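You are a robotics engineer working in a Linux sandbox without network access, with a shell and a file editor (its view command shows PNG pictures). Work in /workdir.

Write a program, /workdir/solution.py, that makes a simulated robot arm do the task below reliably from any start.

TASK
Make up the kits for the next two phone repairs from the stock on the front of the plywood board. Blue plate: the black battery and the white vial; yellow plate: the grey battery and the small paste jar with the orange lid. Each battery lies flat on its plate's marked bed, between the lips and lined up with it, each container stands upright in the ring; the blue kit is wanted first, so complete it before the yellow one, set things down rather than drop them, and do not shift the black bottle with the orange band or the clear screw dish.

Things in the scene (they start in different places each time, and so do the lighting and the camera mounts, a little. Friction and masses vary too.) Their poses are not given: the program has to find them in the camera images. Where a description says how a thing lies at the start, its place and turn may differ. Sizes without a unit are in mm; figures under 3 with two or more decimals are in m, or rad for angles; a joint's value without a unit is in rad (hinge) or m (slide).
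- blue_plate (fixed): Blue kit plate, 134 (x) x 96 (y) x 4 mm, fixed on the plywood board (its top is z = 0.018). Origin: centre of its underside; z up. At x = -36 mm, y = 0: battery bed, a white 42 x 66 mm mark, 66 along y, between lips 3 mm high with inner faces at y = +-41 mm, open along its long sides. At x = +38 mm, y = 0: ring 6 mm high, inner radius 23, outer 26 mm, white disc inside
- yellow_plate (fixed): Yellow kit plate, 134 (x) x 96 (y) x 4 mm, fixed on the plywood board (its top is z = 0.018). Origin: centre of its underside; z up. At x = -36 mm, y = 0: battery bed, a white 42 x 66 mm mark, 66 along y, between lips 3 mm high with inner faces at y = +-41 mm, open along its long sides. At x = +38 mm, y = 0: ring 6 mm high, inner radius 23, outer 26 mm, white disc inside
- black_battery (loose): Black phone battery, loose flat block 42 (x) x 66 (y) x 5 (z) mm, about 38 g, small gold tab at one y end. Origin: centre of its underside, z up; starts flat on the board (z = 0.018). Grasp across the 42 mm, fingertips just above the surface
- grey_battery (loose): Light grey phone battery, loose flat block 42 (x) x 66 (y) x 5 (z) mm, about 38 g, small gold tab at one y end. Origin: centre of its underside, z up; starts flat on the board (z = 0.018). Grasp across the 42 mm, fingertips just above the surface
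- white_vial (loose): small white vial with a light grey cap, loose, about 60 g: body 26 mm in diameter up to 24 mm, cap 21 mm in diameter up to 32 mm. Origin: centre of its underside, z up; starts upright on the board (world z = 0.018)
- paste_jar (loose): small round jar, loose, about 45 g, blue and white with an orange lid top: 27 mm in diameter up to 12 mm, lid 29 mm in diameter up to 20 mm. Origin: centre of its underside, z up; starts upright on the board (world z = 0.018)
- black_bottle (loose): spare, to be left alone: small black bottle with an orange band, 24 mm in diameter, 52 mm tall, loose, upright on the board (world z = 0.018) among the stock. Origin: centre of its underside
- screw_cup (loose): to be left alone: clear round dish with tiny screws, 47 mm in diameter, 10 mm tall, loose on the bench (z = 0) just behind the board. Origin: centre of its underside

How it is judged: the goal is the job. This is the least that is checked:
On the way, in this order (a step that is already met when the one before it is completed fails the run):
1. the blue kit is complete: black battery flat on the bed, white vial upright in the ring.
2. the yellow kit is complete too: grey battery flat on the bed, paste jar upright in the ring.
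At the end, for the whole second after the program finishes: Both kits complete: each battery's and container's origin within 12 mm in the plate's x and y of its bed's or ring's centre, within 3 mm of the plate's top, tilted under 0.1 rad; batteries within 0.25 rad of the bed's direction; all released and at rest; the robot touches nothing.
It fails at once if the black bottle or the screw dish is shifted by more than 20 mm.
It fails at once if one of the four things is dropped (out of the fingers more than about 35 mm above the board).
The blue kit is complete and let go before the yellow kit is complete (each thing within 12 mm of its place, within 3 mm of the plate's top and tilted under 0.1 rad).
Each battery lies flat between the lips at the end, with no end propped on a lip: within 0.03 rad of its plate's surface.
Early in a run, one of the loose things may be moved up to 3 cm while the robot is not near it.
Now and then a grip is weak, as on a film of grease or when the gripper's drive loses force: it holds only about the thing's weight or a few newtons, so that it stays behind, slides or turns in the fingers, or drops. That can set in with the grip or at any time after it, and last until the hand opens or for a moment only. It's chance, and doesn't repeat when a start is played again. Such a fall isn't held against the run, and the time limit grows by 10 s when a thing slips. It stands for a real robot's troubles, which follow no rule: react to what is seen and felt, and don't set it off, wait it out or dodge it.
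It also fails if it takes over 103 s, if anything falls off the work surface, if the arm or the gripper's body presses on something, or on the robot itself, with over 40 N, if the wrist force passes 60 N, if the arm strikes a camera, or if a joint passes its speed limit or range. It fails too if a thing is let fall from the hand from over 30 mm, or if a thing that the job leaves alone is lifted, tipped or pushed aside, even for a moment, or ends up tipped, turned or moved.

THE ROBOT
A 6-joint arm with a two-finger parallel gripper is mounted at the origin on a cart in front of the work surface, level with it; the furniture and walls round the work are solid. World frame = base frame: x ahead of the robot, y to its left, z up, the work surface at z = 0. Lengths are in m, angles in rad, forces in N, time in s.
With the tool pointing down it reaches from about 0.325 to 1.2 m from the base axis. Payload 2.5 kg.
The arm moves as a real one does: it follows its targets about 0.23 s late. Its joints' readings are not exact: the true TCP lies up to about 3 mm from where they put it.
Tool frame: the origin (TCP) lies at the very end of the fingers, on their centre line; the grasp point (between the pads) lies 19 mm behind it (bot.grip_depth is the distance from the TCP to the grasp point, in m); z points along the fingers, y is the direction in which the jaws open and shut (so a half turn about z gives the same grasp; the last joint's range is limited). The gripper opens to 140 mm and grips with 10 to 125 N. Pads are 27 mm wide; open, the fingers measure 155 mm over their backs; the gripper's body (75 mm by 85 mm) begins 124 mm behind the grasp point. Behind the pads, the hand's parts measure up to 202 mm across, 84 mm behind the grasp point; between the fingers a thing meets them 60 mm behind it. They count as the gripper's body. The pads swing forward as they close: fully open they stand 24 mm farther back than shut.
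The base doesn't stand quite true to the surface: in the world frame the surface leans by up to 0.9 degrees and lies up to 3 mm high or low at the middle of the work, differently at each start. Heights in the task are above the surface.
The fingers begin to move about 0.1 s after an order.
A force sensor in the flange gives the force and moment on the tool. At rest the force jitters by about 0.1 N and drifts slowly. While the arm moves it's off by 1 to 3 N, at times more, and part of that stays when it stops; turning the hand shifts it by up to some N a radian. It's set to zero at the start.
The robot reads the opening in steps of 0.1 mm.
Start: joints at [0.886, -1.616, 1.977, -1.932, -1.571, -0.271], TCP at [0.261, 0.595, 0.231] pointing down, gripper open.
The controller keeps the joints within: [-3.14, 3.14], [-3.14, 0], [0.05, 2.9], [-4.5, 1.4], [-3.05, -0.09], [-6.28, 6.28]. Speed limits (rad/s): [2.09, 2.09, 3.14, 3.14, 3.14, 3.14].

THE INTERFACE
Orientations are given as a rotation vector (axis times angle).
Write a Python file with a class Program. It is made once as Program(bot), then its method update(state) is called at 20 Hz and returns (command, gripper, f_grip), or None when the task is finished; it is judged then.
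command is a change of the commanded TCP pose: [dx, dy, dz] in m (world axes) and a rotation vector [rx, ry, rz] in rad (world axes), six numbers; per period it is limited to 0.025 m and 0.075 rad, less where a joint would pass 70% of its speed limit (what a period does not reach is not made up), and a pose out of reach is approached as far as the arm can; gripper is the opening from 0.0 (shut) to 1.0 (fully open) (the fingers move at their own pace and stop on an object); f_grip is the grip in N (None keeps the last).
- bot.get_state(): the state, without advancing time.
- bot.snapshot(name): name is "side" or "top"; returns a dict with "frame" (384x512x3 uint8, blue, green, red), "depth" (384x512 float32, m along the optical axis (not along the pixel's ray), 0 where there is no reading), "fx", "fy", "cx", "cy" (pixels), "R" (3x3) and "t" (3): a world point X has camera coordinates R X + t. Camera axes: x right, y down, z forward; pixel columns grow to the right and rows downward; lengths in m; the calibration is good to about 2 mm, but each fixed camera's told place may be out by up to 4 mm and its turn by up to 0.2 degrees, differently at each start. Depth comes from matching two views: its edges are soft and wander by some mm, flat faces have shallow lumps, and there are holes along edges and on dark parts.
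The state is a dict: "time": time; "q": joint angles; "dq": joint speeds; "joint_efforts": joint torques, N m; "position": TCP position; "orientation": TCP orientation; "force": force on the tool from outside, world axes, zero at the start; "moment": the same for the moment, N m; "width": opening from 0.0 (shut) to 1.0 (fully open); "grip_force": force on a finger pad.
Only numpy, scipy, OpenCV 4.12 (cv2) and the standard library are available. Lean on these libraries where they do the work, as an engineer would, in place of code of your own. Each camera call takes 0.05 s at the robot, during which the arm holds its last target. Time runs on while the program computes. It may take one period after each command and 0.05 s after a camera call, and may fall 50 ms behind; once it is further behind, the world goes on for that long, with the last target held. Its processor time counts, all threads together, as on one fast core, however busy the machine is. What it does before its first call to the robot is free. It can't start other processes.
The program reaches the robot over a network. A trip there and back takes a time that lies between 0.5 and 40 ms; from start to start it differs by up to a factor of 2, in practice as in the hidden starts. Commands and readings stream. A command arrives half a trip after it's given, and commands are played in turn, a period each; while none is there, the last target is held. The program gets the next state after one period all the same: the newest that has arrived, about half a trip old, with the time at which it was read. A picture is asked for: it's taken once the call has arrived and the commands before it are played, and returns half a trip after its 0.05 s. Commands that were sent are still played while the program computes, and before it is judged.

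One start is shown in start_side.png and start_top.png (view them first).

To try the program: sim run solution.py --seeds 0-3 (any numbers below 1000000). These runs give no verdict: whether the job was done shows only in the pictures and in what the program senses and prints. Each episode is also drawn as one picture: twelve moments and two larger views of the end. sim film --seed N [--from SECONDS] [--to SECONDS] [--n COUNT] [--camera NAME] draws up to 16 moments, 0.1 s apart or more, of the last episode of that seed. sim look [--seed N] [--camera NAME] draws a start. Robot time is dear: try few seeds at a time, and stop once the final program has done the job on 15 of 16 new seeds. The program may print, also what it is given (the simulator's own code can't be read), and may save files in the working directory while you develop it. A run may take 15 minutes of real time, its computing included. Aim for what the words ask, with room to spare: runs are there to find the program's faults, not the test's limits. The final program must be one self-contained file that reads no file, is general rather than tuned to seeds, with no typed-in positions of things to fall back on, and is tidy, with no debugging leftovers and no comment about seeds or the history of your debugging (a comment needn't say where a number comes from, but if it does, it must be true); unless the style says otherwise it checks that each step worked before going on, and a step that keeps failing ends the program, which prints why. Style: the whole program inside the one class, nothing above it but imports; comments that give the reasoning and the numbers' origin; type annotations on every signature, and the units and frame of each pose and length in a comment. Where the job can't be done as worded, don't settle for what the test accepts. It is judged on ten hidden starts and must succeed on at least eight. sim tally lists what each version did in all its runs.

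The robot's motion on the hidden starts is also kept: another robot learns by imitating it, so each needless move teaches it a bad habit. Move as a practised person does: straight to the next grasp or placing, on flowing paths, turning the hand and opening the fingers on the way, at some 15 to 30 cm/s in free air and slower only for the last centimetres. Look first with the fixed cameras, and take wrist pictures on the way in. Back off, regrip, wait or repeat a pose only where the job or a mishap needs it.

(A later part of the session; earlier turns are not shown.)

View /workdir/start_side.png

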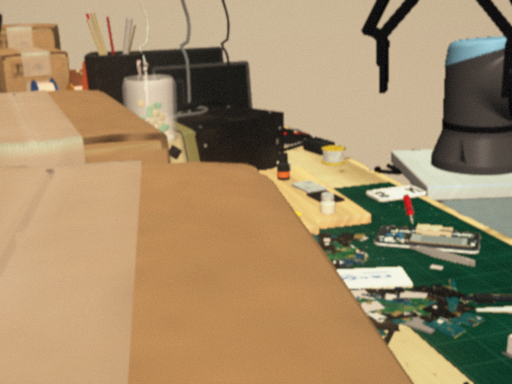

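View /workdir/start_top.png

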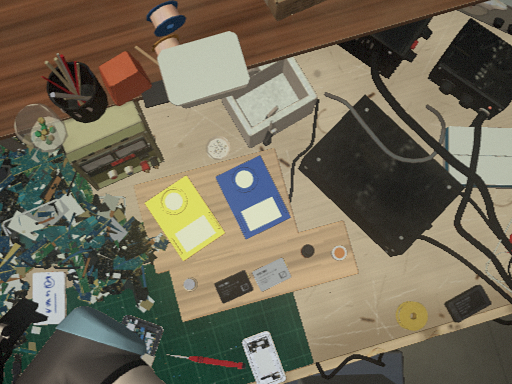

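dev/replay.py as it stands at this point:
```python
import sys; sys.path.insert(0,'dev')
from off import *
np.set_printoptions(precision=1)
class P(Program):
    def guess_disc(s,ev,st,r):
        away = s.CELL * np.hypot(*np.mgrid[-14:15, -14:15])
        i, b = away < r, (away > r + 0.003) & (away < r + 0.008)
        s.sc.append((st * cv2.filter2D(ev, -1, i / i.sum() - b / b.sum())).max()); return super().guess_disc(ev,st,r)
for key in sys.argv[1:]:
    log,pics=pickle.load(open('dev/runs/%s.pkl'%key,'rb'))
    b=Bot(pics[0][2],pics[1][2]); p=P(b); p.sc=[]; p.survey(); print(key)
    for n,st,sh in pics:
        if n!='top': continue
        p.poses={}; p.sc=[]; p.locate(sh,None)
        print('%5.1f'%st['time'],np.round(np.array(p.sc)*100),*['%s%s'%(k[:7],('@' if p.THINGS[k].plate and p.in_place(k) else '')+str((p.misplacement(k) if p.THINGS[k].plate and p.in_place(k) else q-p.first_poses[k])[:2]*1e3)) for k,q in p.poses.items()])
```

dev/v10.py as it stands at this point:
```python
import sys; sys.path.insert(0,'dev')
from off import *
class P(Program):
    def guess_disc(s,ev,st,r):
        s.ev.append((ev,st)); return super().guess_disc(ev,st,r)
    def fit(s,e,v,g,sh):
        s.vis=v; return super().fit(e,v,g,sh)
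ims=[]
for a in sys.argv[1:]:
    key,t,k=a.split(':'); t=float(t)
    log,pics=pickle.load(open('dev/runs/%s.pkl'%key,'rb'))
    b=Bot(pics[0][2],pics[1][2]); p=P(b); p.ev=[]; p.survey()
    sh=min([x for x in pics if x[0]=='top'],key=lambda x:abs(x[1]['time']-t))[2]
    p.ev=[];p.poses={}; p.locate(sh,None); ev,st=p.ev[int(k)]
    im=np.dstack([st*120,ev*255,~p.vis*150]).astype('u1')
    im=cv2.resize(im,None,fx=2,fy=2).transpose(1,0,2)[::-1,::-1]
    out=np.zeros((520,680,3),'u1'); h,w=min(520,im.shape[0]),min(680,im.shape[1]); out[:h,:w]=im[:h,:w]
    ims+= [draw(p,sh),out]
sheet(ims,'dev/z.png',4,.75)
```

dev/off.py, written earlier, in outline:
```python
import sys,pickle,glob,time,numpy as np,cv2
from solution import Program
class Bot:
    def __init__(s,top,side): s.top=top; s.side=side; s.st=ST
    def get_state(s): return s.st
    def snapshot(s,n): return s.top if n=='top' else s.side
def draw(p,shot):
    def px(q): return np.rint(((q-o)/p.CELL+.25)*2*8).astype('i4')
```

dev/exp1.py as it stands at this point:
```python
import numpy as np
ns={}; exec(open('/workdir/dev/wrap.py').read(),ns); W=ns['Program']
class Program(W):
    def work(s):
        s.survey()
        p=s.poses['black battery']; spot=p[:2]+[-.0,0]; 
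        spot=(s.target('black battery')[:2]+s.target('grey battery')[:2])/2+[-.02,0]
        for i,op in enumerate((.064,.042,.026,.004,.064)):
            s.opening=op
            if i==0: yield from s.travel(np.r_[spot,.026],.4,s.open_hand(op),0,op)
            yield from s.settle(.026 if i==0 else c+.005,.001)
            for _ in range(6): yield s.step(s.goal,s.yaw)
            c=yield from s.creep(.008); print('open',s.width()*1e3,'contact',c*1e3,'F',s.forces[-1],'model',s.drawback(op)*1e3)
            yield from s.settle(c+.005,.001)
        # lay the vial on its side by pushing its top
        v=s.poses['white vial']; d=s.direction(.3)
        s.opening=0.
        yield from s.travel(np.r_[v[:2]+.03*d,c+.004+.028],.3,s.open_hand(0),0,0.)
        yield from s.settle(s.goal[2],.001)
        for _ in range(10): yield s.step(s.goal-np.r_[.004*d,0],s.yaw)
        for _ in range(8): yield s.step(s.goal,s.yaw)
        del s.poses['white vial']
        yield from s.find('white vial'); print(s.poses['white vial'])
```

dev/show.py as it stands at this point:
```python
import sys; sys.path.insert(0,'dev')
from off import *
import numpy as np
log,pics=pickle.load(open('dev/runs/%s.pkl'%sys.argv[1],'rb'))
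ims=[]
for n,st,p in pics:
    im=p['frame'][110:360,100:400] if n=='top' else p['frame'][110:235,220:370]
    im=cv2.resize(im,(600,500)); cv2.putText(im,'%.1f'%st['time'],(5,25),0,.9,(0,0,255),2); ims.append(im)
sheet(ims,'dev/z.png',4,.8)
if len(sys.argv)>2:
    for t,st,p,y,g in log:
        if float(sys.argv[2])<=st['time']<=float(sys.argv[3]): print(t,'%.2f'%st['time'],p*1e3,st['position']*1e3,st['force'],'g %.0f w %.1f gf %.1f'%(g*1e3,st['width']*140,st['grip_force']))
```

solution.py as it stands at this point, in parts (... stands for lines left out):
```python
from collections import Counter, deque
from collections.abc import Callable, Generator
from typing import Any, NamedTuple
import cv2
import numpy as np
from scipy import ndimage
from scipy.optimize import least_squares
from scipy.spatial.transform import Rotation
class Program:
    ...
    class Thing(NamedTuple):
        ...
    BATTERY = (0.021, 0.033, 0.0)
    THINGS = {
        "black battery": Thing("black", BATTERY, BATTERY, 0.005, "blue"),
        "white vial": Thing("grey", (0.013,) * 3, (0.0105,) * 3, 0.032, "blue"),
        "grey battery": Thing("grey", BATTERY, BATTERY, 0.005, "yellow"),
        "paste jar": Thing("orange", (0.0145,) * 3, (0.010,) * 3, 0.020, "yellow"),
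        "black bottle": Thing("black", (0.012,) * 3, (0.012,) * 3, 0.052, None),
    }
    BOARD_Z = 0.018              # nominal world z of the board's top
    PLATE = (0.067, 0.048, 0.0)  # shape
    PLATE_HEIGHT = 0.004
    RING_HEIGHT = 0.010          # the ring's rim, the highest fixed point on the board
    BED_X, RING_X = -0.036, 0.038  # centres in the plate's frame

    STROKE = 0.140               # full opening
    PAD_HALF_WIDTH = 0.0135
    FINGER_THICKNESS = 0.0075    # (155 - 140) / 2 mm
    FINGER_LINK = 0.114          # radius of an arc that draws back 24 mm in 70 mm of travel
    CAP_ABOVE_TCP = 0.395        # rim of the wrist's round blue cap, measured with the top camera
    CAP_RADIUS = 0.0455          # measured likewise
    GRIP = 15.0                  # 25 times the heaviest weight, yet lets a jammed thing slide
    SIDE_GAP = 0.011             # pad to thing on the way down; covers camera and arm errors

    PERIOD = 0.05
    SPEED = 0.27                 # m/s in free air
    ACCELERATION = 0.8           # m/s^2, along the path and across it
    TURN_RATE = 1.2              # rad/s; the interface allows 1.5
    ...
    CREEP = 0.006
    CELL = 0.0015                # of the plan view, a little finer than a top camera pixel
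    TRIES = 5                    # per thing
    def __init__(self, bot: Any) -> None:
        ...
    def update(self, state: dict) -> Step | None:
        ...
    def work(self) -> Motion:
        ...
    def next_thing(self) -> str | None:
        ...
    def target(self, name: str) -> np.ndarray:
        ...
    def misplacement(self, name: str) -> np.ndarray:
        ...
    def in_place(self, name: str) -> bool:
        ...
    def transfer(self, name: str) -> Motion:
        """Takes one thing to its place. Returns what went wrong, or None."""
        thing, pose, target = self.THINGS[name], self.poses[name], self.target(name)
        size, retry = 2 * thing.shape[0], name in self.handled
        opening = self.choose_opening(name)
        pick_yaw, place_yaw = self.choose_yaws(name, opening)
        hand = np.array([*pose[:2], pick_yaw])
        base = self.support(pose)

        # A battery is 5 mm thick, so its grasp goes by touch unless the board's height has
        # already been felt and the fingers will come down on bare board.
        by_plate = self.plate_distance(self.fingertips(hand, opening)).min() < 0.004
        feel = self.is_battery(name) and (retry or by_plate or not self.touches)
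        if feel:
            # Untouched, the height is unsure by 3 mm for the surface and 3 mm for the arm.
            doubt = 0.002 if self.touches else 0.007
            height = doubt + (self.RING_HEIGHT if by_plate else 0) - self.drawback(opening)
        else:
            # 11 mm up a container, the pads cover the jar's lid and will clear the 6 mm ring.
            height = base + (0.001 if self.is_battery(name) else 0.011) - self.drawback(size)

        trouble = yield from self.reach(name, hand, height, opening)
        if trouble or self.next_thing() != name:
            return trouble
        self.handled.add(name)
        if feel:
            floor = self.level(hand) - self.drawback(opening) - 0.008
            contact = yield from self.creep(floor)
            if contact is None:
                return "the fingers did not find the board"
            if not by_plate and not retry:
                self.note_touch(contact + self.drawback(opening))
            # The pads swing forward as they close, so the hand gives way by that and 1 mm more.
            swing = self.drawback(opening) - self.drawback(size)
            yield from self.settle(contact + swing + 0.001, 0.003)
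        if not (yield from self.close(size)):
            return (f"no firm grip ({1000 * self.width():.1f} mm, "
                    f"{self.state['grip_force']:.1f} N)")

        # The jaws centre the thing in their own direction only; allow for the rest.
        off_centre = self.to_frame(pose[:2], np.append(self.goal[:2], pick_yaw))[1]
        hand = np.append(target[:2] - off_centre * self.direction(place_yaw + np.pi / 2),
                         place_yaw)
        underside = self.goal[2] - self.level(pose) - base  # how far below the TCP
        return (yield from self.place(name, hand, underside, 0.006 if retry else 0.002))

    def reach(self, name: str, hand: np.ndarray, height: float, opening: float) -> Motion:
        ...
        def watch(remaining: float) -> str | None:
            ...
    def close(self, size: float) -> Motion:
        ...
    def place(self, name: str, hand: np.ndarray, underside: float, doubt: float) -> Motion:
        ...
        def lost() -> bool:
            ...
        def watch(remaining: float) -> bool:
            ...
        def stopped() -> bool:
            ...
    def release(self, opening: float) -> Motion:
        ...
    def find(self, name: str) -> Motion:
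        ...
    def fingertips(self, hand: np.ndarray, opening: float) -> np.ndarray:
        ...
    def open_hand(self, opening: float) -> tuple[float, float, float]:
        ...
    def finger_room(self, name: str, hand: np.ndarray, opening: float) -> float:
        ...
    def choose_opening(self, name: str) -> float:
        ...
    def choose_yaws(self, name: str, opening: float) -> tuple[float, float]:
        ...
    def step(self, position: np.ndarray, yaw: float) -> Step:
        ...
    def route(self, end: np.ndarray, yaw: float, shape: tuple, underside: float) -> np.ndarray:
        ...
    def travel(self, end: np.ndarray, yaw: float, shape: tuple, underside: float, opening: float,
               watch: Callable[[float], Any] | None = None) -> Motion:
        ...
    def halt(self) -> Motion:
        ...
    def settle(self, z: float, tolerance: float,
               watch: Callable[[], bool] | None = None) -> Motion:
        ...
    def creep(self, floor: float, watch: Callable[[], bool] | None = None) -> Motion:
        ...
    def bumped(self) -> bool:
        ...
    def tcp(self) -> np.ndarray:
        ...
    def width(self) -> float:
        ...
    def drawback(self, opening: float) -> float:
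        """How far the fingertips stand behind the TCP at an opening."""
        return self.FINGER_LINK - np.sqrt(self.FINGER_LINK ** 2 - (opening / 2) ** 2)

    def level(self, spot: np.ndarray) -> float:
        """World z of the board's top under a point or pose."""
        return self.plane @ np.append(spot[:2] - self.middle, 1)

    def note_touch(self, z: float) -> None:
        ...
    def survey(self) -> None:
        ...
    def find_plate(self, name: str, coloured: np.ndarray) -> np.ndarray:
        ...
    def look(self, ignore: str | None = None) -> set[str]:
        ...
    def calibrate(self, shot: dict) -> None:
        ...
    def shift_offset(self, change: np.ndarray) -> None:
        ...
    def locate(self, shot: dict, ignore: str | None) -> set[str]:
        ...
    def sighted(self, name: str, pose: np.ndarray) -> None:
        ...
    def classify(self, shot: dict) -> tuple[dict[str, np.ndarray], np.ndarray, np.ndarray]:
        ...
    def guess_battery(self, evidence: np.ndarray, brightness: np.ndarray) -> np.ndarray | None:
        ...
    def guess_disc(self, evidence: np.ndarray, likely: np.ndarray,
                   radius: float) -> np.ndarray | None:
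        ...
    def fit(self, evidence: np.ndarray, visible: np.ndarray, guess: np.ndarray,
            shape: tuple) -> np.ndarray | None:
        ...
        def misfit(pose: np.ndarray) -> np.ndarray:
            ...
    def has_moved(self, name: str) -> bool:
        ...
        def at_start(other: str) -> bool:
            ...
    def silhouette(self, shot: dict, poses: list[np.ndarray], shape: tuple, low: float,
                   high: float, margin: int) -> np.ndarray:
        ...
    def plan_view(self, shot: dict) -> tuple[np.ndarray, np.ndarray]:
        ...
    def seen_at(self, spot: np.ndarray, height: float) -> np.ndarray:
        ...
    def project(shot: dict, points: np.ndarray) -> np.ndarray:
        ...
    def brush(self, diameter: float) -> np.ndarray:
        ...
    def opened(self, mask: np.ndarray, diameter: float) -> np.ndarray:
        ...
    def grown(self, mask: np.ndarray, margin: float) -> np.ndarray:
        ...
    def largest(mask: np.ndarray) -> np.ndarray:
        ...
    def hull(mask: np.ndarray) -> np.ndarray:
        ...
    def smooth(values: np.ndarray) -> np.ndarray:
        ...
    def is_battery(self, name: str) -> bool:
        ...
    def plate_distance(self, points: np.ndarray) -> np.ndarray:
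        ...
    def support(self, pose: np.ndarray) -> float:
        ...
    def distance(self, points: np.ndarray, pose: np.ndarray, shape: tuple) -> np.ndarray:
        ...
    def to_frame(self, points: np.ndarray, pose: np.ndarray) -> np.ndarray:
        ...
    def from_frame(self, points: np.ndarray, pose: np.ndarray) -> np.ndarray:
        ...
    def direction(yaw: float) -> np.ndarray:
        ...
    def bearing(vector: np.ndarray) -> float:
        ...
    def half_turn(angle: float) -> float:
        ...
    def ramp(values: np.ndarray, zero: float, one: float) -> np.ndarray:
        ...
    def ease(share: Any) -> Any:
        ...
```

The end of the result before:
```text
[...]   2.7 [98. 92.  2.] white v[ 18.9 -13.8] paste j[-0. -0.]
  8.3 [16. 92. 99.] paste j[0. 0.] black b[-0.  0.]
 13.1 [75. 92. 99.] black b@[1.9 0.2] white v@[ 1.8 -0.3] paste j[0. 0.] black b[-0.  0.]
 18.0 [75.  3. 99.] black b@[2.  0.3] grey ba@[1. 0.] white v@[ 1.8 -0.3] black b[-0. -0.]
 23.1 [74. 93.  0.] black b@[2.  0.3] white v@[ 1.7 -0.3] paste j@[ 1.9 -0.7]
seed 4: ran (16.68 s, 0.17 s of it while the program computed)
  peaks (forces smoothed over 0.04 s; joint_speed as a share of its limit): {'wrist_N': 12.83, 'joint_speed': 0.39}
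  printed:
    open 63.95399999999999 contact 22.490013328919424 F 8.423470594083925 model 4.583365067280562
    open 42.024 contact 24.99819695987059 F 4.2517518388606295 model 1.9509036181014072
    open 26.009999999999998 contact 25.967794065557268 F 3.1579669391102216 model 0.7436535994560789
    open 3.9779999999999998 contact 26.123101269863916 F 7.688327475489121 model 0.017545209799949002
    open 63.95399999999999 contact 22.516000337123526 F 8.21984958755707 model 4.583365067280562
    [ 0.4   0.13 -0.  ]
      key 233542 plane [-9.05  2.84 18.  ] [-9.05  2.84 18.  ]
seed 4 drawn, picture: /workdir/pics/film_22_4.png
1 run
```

```bash
cd /workdir; python3 dev/replay.py 233542; python3 dev/v10.py 233542:16:0; python3 - <<'E'
import cv2,numpy as np
a=cv2.imread('/workdir/dev/z.png')[:,:1020]; b=cv2.imread('/workdir/pics/film_22_4.png')[675:]
a=cv2.resize(a,(1200,int(a.shape[0]*1200/1020))); cv2.imwrite('/workdir/dev/z.png',np.vstack([a,b]))
E
```

View /workdir/dev/z.png

```text
233542
  0.0 [ 98.  92. 100.] black b[0. 0.] grey ba[0. 0.] white v[0. 0.] paste j[0. 0.] black b[0. 0.]
 15.3 [ 98.  92. 100.] black b[-17.6   5.1] grey ba[-0. -0.] white v[-26.7  -7.9] paste j[0. 0.] black b[-0. -0.]
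```

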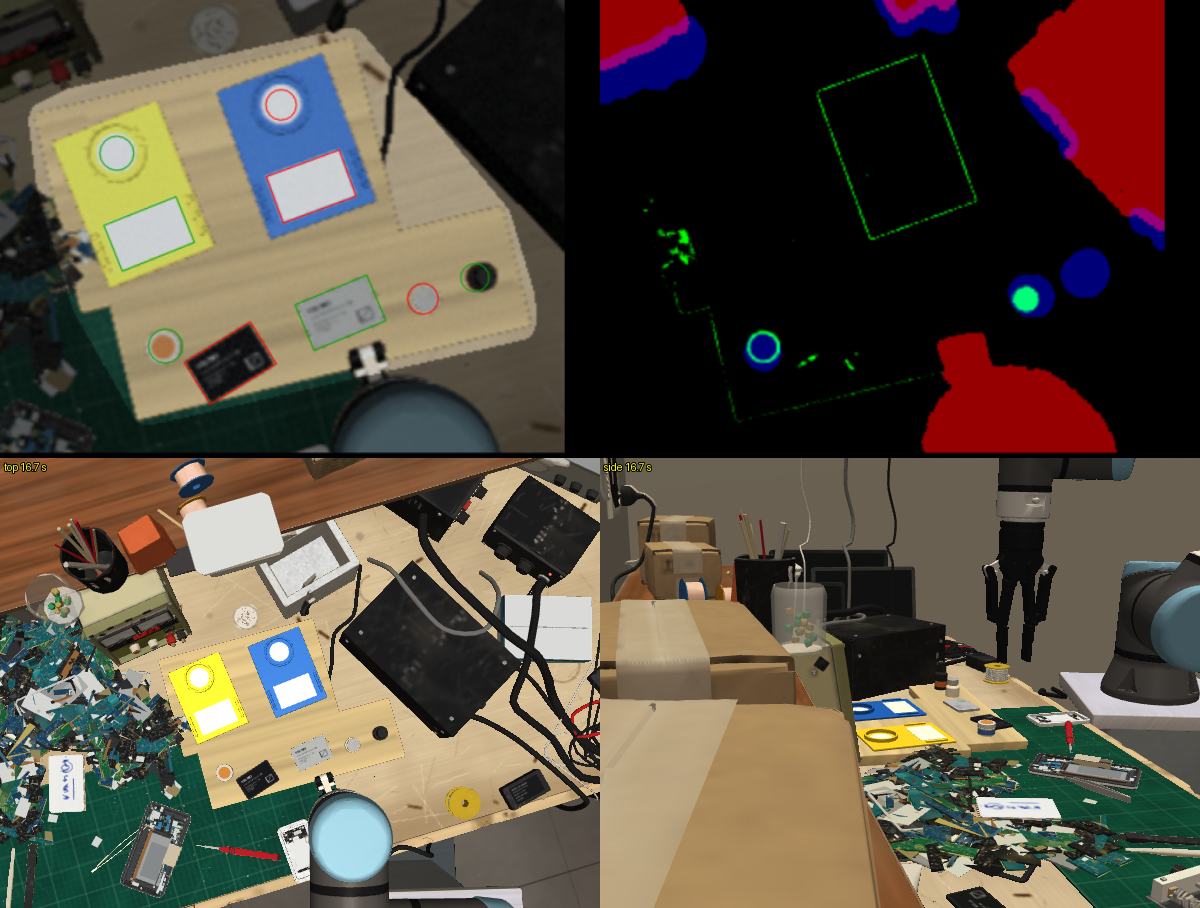

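```bash
cd /workdir; python3 - <<'E'
s=open('solution.py').read()
def rep(a,b):
    global s
    assert s.count(a)==1,(a,s.count(a)); s=s.replace(a,b)
rep('''    FINGER_LINK = 0.114          # radius of an arc that draws back 24 mm in 70 mm of travel
''','')
rep('''        """How far the fingertips stand behind the TCP at an opening."""
        return self.FINGER_LINK - np.sqrt(self.FINGER_LINK ** 2 - (opening / 2) ** 2)
''','''        """How far the fingertips stand behind the TCP at an opening.

        An arc of 100 mm radius, foremost 5 mm from shut, gives the stated 24 mm when fully open
        and the 3.6 and 1.1 mm that were measured by touch at openings of 64 and 42 mm.
        """
        return 0.1 - np.sqrt(0.1 ** 2 - (opening / 2 - 0.005) ** 2)
''')
rep('''            # Untouched, the height is unsure by 3 mm for the surface and 3 mm for the arm.
            doubt = 0.002 if self.touches else 0.007''','''            # Untouched, the level is unsure by 3 mm for the surface, 3 for the arm, 2 for the lean.
            doubt = 0.002 if self.touches else 0.008''')
rep("floor = self.level(hand) - self.drawback(opening) - 0.008","floor = self.level(hand) - self.drawback(opening) - 0.010")
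open('solution.py','w').write(s)
E
cat > dev/drop.py <<'E'
import numpy as np
ns={}; exec(open('/workdir/dev/wrap.py').read(),ns); W=ns['Program']
class Program(W):
    def __init__(s,bot):
        super().__init__(bot); s.dropped=set(); s.arm=None; s.n=0; s.rng=np.random.default_rng()
    def place(s,name,hand,*a):
        if name not in s.dropped:
            s.dropped.add(name); L=np.linalg.norm(hand[:2]-s.goal[:2])
            s.arm=(name,hand[:2].copy(),min(L-.005,s.rng.uniform(.03,.13)),s.width())
        return (yield from super().place(name,hand,*a))
    def update(s,st):
        r=super().update(st)
        if r is None: return r
        if s.arm and np.linalg.norm(s.tcp()[:2]-s.arm[1])<s.arm[2]:
            print('  INJECT %.1f %s at %.0f mm to go'%(st['time'],s.arm[0],s.arm[2]*1e3)); s.n=4; s.w=s.arm[3]+.004; s.arm=None
        if s.n: s.n-=1; return r[0],s.w/.14,r[2]
        return r
E
sim run dev/drop.py --seeds 20-23 | grep -v -e drawn -e 'touch err'
```

```text
seed 20: ran (50.48 s, 1.01 s of it while the program computed)
  peaks (forces smoothed over 0.04 s; joint_speed as a share of its limit): {'wrist_N': 33.18, 'joint_speed': 0.42}
  printed:
      calib True [2.12 3.08 0.  ]
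      t 5.0 closed w 41.0 gf 14.9 Fz -0.2
      INJECT 5.9 black battery at 79 mm to go
    6.4 s, black battery: it slipped out of the fingers
      t 11.0 closed w 41.0 gf 14.9 Fz -0.4
      t 16.3 closed w 24.7 gf 14.5 Fz 4.5
      INJECT 17.8 white vial at 107 mm to go
    18.2 s, white vial: it slipped out of the fingers
      t 21.4 closed w 24.8 gf 14.5 Fz 3.8
      t 26.2 closed w 41.2 gf 14.8 Fz 15.6
      INJECT 26.9 grey battery at 115 mm to go
    27.4 s, grey battery: it slipped out of the fingers
      t 31.8 closed w 25.2 gf 14.9 Fz 7.9
    31.8 s, grey battery: no firm grip (25.2 mm, 14.9 N)
      t 36.6 closed w 17.5 gf 13.7 Fz 6.0
    36.6 s, grey battery: no firm grip (17.5 mm, 13.7 N)
      t 42.3 closed w 0.0 gf 0.0 Fz 0.7
    42.3 s, grey battery: no firm grip (0.0 mm, 0.0 N)
      t 47.8 closed w 0.0 gf 0.0 Fz 0.8
    47.8 s, grey battery: no firm grip (0.0 mm, 0.0 N)
    Stopped at 49.0 s: the grey battery is not in place after 5 tries
      key 214643 plane [ 15.8  -17.66  18.  ] [ 15.69 -17.77  19.05]
seed 21: ran (22.89 s, 0.56 s of it while the program computed)
  peaks (forces smoothed over 0.04 s; joint_speed as a share of its limit): {'wrist_N': 21.75, 'joint_speed': 0.41}
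  printed:
      calib True [-1.37 -4.2   0.  ]
      t 4.9 closed w 41.0 gf 14.8 Fz -0.3
      INJECT 5.7 black battery at 43 mm to go
    6.1 s, black battery: it slipped out of the fingers
      t 10.9 closed w 40.9 gf 15.0 Fz 0.2
      t 15.8 closed w 24.8 gf 14.5 Fz 4.2
      INJECT 16.8 white vial at 80 mm to go
    17.2 s, white vial: it slipped out of the fingers
    Stopped at 21.5 s: the white vial is not to be seen the right way up on the board
      key 203327 plane [-14.52  -8.93  18.  ] [-14.68  -9.09  19.39]
seed 22: ran (41.02 s, 0.57 s of it while the program computed)
  peaks (forces smoothed over 0.04 s; joint_speed as a share of its limit): {'wrist_N': 53.36, 'joint_speed': 0.34}
  printed:
      calib True [3.17 2.01 0.  ]
      t 5.3 closed w 40.9 gf 14.8 Fz -0.8
      INJECT 6.3 black battery at 71 mm to go
    6.8 s, black battery: it slipped out of the fingers
      t 11.5 closed w 41.0 gf 14.8 Fz -0.7
      t 16.2 closed w 24.7 gf 14.5 Fz 4.1
      INJECT 17.2 white vial at 50 mm to go
    17.6 s, white vial: not down at the expected height
      t 20.0 closed w 41.0 gf 14.6 Fz 4.7
      INJECT 20.6 grey battery at 116 mm to go
    21.0 s, grey battery: it slipped out of the fingers
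      t 26.4 closed w 40.7 gf 14.8 Fz 0.2
      t 31.1 closed w 27.1 gf 15.3 Fz 4.2
      INJECT 31.9 paste jar at 100 mm to go
    32.3 s, paste jar: it slipped out of the fingers
      t 35.4 closed w 27.7 gf 14.3 Fz 1.9
    Both kits seen complete at 39.6 s. Off centre, in mm: black battery [1.6 0.6], grey battery [-0.   0.1], paste jar [-1.3 -0.1], white vial [2.5 0.3]
      key 218010 plane [-11.67  -1.38  18.  ] [-11.5   -1.24  16.73]
seed 23: ran (28.52 s, 0.69 s of it while the program computed)
  peaks (forces smoothed over 0.04 s; joint_speed as a share of its limit): {'wrist_N': 40.34, 'joint_speed': 0.37}
  printed:
      calib True [1.22 1.23 0.  ]
      t 4.3 closed w 41.0 gf 14.8 Fz 0.0
      INJECT 4.9 black battery at 97 mm to go
    5.3 s, black battery: it slipped out of the fingers
      t 10.1 closed w 36.1 gf 14.2 Fz 9.9
    10.1 s, black battery: no firm grip (36.1 mm, 14.2 N)
      t 15.4 closed w 29.7 gf 18.3 Fz 36.9
    15.4 s, black battery: no firm grip (29.7 mm, 18.3 N)
      t 20.5 closed w 36.1 gf 15.9 Fz 34.6
    20.5 s, black battery: no firm grip (36.1 mm, 15.9 N)
      t 25.6 closed w 38.0 gf 23.3 Fz 28.1
    25.9 s, black battery: it slipped out of the fingers
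    Stopped at 27.1 s: the black battery is not in place after 5 tries
      key 191035 plane [10.01 -7.81 18.  ] [ 9.53 -8.19 21.84]
4 run
```

```bash
cd /workdir; cat > dev/tops.py <<'E'
import sys; sys.path.insert(0,'dev')
from off import *
ims=[]
for a in sys.argv[1:]:
    key,t0,t1=a.split(':')
    log,pics=pickle.load(open('dev/runs/%s.pkl'%key,'rb'))
    b=Bot(pics[0][2],pics[1][2]); p=Program(b); p.survey()
    for n,st,sh in pics:
        if n=='top' and float(t0)<=st['time']<=float(t1) and st['position'][2]>.075:
            p.poses={}; p.locate(sh,None); im=draw(p,sh); cv2.putText(im,'%s %.1f'%(key,st['time']),(5,25),0,.8,(0,0,255),2); ims.append(im)
sheet(ims,'dev/z.png',3,1)
E
python3 dev/tops.py 214643:19:35 203327:7:19 218010:21:24 191035:5:18; python3 dev/show.py 218010 16.8 17.9 | cut -c1-130 > dev/t.txt; python3 dev/tops.py 214643:19:35 203327:7:19 218010:21:24 191035:5:18; cat dev/t.txt; python3 - <<'E'
import pickle,numpy as np
np.set_printoptions(precision=1,suppress=True)
for k in('214643','218010','191035'):
    log,_=pickle.load(open('/workdir/dev/runs/%s.pkl'%k,'rb'))
    print(k,[(t,round(s['time'],1),s['force'].round().tolist()) for t,s,*_ in log if np.linalg.norm(s['force'])>26][:12])
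E
```

View /workdir/dev/z.png

```text
transfer/place/place/travel 16.82 [464.4 372.8  58.9] [405.4 353.1  53.7] [ 0.2  0.  -0.1] g 0 w 24.7 gf 14.6
transfer/place/place/travel 16.87 [477.  377.1  58.9] [414.7 356.2  55.5] [ 0.3 -1.1 -0.7] g 0 w 24.7 gf 14.6
transfer/place/place/travel 16.92 [489.5 381.3  58.7] [425.  359.7  56.8] [ 0.7 -1.2 -0.7] g 0 w 24.7 gf 14.6
transfer/place/place/travel 16.97 [500.6 385.   58.2] [436.  363.4  57.8] [-0.9 -2.4 -1.3] g 0 w 24.7 gf 14.6
transfer/place/place/travel 17.02 [509.8 388.1  57.1] [447.5 367.3  58.4] [-0.4 -2.1  0.6] g 0 w 24.7 gf 14.6
transfer/place/place/travel 17.07 [517.2 390.6  55.6] [459.3 371.3  58.8] [ 1.8 -1.5  0. ] g 0 w 24.7 gf 14.6
transfer/place/place/travel 17.12 [523.1 392.6  53.4] [470.9 375.1  58.9] [ 1.9 -1.9  1. ] g 0 w 24.7 gf 14.6
transfer/place/place/travel 17.17 [526.7 393.8  50.6] [481.9 378.8  58.7] [ 1.9 -0.5  1.2] g 0 w 24.7 gf 14.6
transfer/place/place/travel 17.22 [528.1 394.3  47.5] [492.1 382.2  58. ] [ 1.5 -2.5  0.4] g 0 w 24.7 gf 14.6
transfer/place/place/travel 17.27 [528.2 394.3  43.6] [501.  385.2  56.9] [ 2.7 -0.1  0.7] g 0 w 24.7 gf 14.6
transfer/place/place/travel 17.32 [528.2 394.3  40.4] [508.5 387.7  55.3] [ 2.3 -1.   0.9] g 0 w 28.6 gf 0.0
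transfer/place/place/travel 17.37 [528.2 394.3  37.7] [514.3 389.6  53.2] [ 1.8 -0.3  0.2] g 0 w 28.7 gf 0.0
transfer/place/place/travel 17.42 [528.2 394.3  35.6] [518.6 391.1  50.7] [ 1.9  0.2 -0.7] g 0 w 28.7 gf 0.0
transfer/place/place/travel 17.47 [528.2 394.3  33.9] [521.7 392.1  47.9] [ 1.4 -1.  -0. ] g 0 w 28.7 gf 0.0
transfer/place/place/travel/halt 17.52 [528.2 394.3  45.3] [523.9 392.8  45.3] [-2.7 -2.3 16.2] g 0 w 22.7 gf 14.4
transfer/place/place/release 17.57 [528.2 394.3  45.3] [526.2 393.8  43.7] [-12.4  -5.6  56.6] g 43 w 22.6 gf 30.6
transfer/place/place/release 17.62 [528.2 394.3  45.3] [528.3 394.6  43.5] [-11.7  -6.4  55.7] g 43 w 22.6 gf 30.4
transfer/place/place/release 17.67 [528.2 394.3  45.3] [529.  394.8  43.8] [-4.1 -2.9 34.6] g 43 w 22.6 gf 25.4
transfer/reach/travel 17.72 [528.2 394.3  46.2] [528.8 394.6  43.7] [ 1.9 -1.1  1.4] g 43 w 32.5 gf 1.1
transfer/reach/travel 17.77 [528.2 394.3  49.1] [528.  394.3  43.4] [ 1.5 -1.4  0.3] g 43 w 42.0 gf 0.0
transfer/reach/travel 17.82 [528.2 394.3  53.9] [527.9 394.2  43.8] [ 1.3 -1.   0.4] g 43 w 42.6 gf 0.0
transfer/reach/travel 17.87 [527.5 393.7  59.1] [527.9 394.2  44.5] [ 0.9 -0.7  0.4] g 43 w 42.6 gf 0.0
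214643 [('transfer/settle', 4.6, [-20.0, -4.0, 37.0])]
218010 [('transfer/place/place/release', 17.6, [-12.0, -6.0, 57.0]), ('transfer/place/place/release', 17.6, [-12.0, -6.0, 56.0]), ('transfer/place/place/release', 17.7, [-4.0, -3.0, 35.0])]
191035 [('transfer/settle', 3.9, [-14.0, 3.0, 25.0]), ('find/release', 10.2, [-18.0, -2.0, 35.0]), ('find/release', 10.2, [-17.0, -2.0, 33.0]), ('transfer/close/close', 15.3, [-21.0, 0.0, 38.0]), ('find/release', 15.4, [-21.0, -1.0, 37.0]), ('find/release', 15.4, [-20.0, -1.0, 36.0]), ('find/release', 15.5, [-21.0, -1.0, 36.0]), ('find/release', 20.5, [-0.0, 12.0, 35.0]), ('find/release', 20.6, [-21.0, 2.0, 35.0]), ('find/release', 20.6, [-22.0, 2.0, 33.0]), ('transfer/place/place/travel', 25.6, [-22.0, -0.0, 28.0]), ('transfer/place/place/travel', 25.7, [-27.0, -0.0, 43.0])]
```

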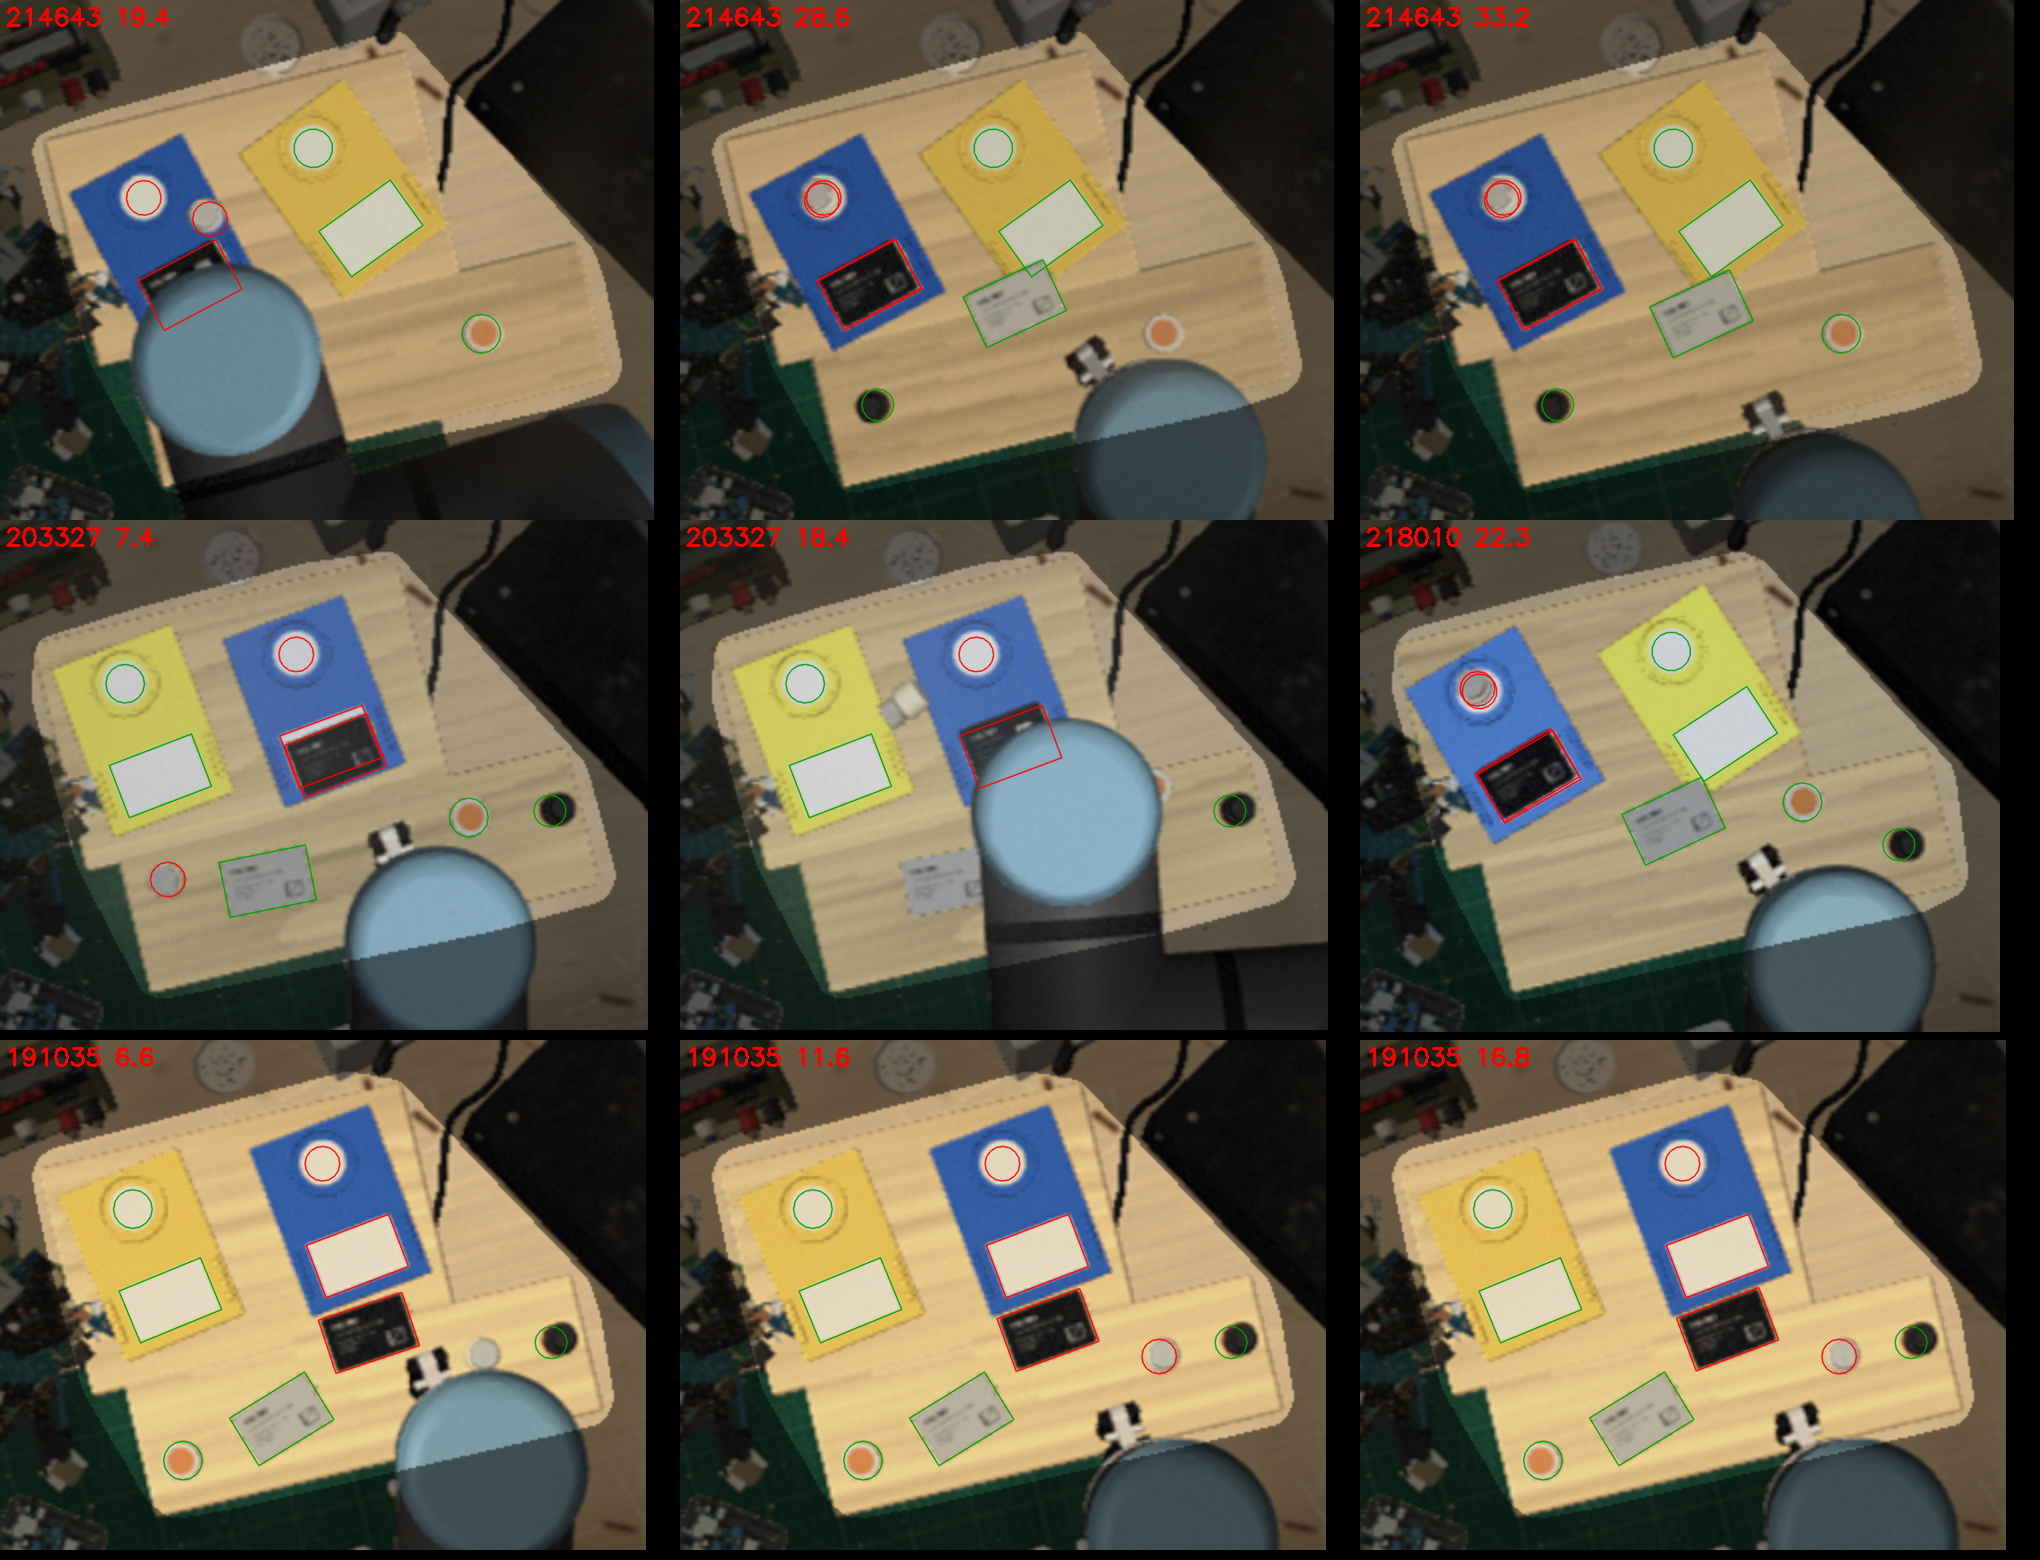

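```bash
cd /workdir; python3 dev/show.py 214643 4.3 5.1 | cut -c1-130; python3 dev/show.py 214643 24.9 26.4 | cut -c1-130; python3 - <<'E'
import pickle,numpy as np
np.set_printoptions(precision=1,suppress=True)
log,_=pickle.load(open('/workdir/dev/runs/214643.pkl','rb'))
for a,b in zip(log,log[1:]):
    if 'creep' in a[0] and 'creep' not in b[0]: print(a[0],b[1]['time'],b[1]['position']*1e3)
E
```

```text
transfer/creep 4.32 [392.2 196.4  14.8] [392.1 196.4  16.5] [-3.9 -3.5  0.8] g 64 w 64.0 gf 0.0
transfer/creep 4.37 [392.2 196.4  14.5] [392.1 196.4  16.2] [-3.9 -3.2  1.1] g 64 w 64.0 gf 0.0
transfer/creep 4.42 [392.2 196.4  14.2] [392.2 196.4  15.9] [-3.7 -3.2  1.2] g 64 w 64.0 gf 0.0
transfer/creep 4.47 [392.2 196.4  13.9] [392.2 196.4  15.6] [-4.4 -3.5  3.9] g 64 w 64.0 gf 1.5
transfer/settle 4.52 [392.2 196.4  18.8] [392.3 196.4  15.4] [-12.8  -3.7  21.6] g 64 w 64.1 gf 10.3
transfer/settle 4.57 [392.2 196.4  18.8] [392.4 196.4  15.3] [-20.5  -4.   36.7] g 64 w 64.1 gf 18.0
transfer/settle 4.62 [392.2 196.4  18.8] [392.3 196.4  15.5] [-11.9  -3.6  15.8] g 64 w 64.1 gf 7.6
transfer/close/close 4.67 [392.2 196.4  18.8] [392.2 196.4  15.9] [-3.9 -3.6  0.4] g 58 w 64.0 gf 0.0
transfer/close/close 4.72 [392.2 196.4  18.8] [392.2 196.4  16.5] [-4.2 -3.3  0.6] g 52 w 64.0 gf 0.0
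transfer/close/close 4.77 [392.2 196.4  18.8] [392.2 196.4  17.2] [-4.  -3.3  0.5] g 46 w 64.0 gf 0.0
transfer/close/close 4.82 [392.2 196.4  18.8] [392.2 196.4  17.6] [-3.3 -3.   0.7] g 40 w 58.3 gf 0.0
transfer/close/close 4.87 [392.2 196.4  18.8] [392.2 196.4  18. ] [-3.5 -2.9  0.5] g 34 w 52.3 gf 0.0
transfer/close/close 4.92 [392.2 196.4  18.8] [392.2 196.4  18.3] [-3.7 -2.9  0.7] g 28 w 46.4 gf 0.0
transfer/close/close 4.97 [392.2 196.4  18.8] [392.3 196.4  18.6] [-2.7 -2.7  1.3] g 22 w 41.0 gf 14.9
transfer/place/place/travel 5.02 [392.2 196.4  19.8] [392.2 196.4  18.6] [-4.1 -3.2 -0.2] g 0 w 41.0 gf 14.9
transfer/place/place/travel 5.07 [392.2 196.4  22.6] [392.1 196.3  18.7] [-4.  -3.1 -0.2] g 0 w 41.0 gf 14.9
transfer/reach/travel 24.90 [386.3 292.4  70.8] [432.4 323.6  74.5] [-3.7 -1.6 -0.5] g 64 w 64.0 gf 0.0
transfer/reach/travel 24.95 [379.3 287.5  67.4] [423.6 317.6  74.5] [-4.2 -1.4  1.3] g 64 w 64.0 gf 0.0
transfer/reach/travel 25.00 [373.8 283.7  62.7] [415.3 311.8  74.3] [-3.4 -3.5  0.6] g 64 w 64.0 gf 0.0
transfer/reach/travel 25.05 [369.6 280.8  56.9] [407.1 306.2  73.5] [-4.5 -1.6  0.8] g 64 w 64.0 gf 0.0
transfer/reach/travel 25.10 [366.8 278.9  49.9] [399.4 300.8  71.9] [-4.4 -1.6  0. ] g 64 w 64.0 gf 0.0
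transfer/reach/travel 25.15 [365.4 277.9  42.7] [392.2 295.9  69.5] [-3.3 -1.   0.8] g 64 w 64.0 gf 0.0
transfer/reach/travel 25.20 [365.  277.7  36.7] [385.8 291.6  66.1] [-4.1 -1.3  1. ] g 64 w 64.0 gf 0.0
transfer/reach/travel 25.25 [365.  277.6  31.8] [380.5 287.9  61.6] [-4.1 -2.   1.6] g 64 w 64.0 gf 0.0
transfer/reach/travel 25.30 [365.  277.6  27.7] [376.1 285.   56.4] [-3.4 -2.2  0.1] g 64 w 64.0 gf 0.0
transfer/reach/travel 25.35 [365.  277.6  24.4] [372.9 282.8  50.9] [-3.2 -2.2 -0.2] g 64 w 64.0 gf 0.0
transfer/reach/travel 25.40 [365.  277.6  21.7] [370.4 281.2  45.4] [-4.  -2.1 -0.1] g 64 w 64.0 gf 0.0
transfer/reach/travel 25.45 [365.  277.6  19.5] [368.8 280.1  40.4] [-3.  -2.5  0.5] g 64 w 64.0 gf 0.0
transfer/reach/travel 25.50 [365.  277.6  17.8] [367.6 279.3  35.7] [-3.5 -1.7  1.8] g 64 w 64.0 gf 0.0
transfer/reach/travel 25.55 [365.  277.6  17. ] [366.8 278.7  31.7] [-2.7 -1.2  0.5] g 64 w 64.0 gf 0.0
transfer/reach/settle 25.60 [365.  277.6  17. ] [366.2 278.4  28.1] [-3.2 -1.4  0.1] g 64 w 64.0 gf 0.0
transfer/reach/settle 25.75 [365.  277.6  17. ] [365.3 277.8  20.9] [-3.  -1.  -0.1] g 64 w 64.0 gf 0.0
transfer/reach/settle 25.80 [365.  277.6  17. ] [365.2 277.8  19.7] [-2.8 -1.5  0.6] g 64 w 64.0 gf 0.0
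transfer/reach/settle 25.85 [365.  277.6  17. ] [365.1 277.7  18.8] [-3.2 -2.  -0.1] g 64 w 64.0 gf 0.0
transfer/close/close 25.90 [365.  277.6  17. ] [365.1 277.7  18.2] [-2.8 -1.8  0.9] g 58 w 64.0 gf 0.0
transfer/close/close 25.95 [365.  277.6  17. ] [365.  277.7  17.8] [-3.  -1.8  1.1] g 52 w 64.0 gf 0.0
transfer/close/close 26.00 [365.  277.6  17. ] [365.  277.6  17.5] [-2.9 -2.   0.4] g 46 w 64.0 gf 0.0
transfer/close/close 26.05 [365.  277.6  17. ] [365.  277.6  17.3] [-3.  -2.3  0.5] g 40 w 58.3 gf 0.0
transfer/close/close 26.10 [365.  277.6  17. ] [365.  277.6  17.2] [-3.4 -2.2  0.4] g 34 w 52.3 gf 0.0
transfer/close/close 26.15 [365.  277.6  17. ] [365.  277.6  17.1] [-3.2 -2.2  0.7] g 28 w 46.4 gf 0.0
transfer/close/close 26.20 [365.  277.6  17. ] [365.  277.6  17.1] [-13.3  -5.2  18.5] g 22 w 41.2 gf 14.7
transfer/place/place/travel 26.25 [365.  277.6  17.9] [365.  277.6  17.2] [-11.2  -4.7  15.6] g 0 w 41.2 gf 14.8
transfer/place/place/travel 26.30 [365.  277.6  20.7] [365.  277.6  17.2] [-11.3  -4.9  15.8] g 0 w 41.2 gf 14.9
transfer/place/place/travel 26.35 [365.  277.6  25.4] [364.9 277.6  17.2] [-8.9 -4.1 10.4] g 0 w 41.1 gf 14.6
transfer/place/place/travel 26.40 [365.1 277.6  31.4] [364.9 277.6  17.5] [-3.2 -2.5 -0.2] g 0 w 41.0 gf 14.8
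transfer/creep 4.5167 [392.3 196.4  15.4]
transfer/creep 10.475 [443.4 321.9  19.2]
transfer/place/place/creep 13.375 [452.4 348.6  21.9]
transfer/place/place/creep 23.7 [517.1 382.8  33.2]
transfer/creep 31.175 [437.8 239.6  22.5]
transfer/creep 35.85 [430.1 234.7  22.5]
transfer/creep 40.6333 [418.2 228.7  22.1]
transfer/creep 46.1583 [418.2 228.7  22.1]
```

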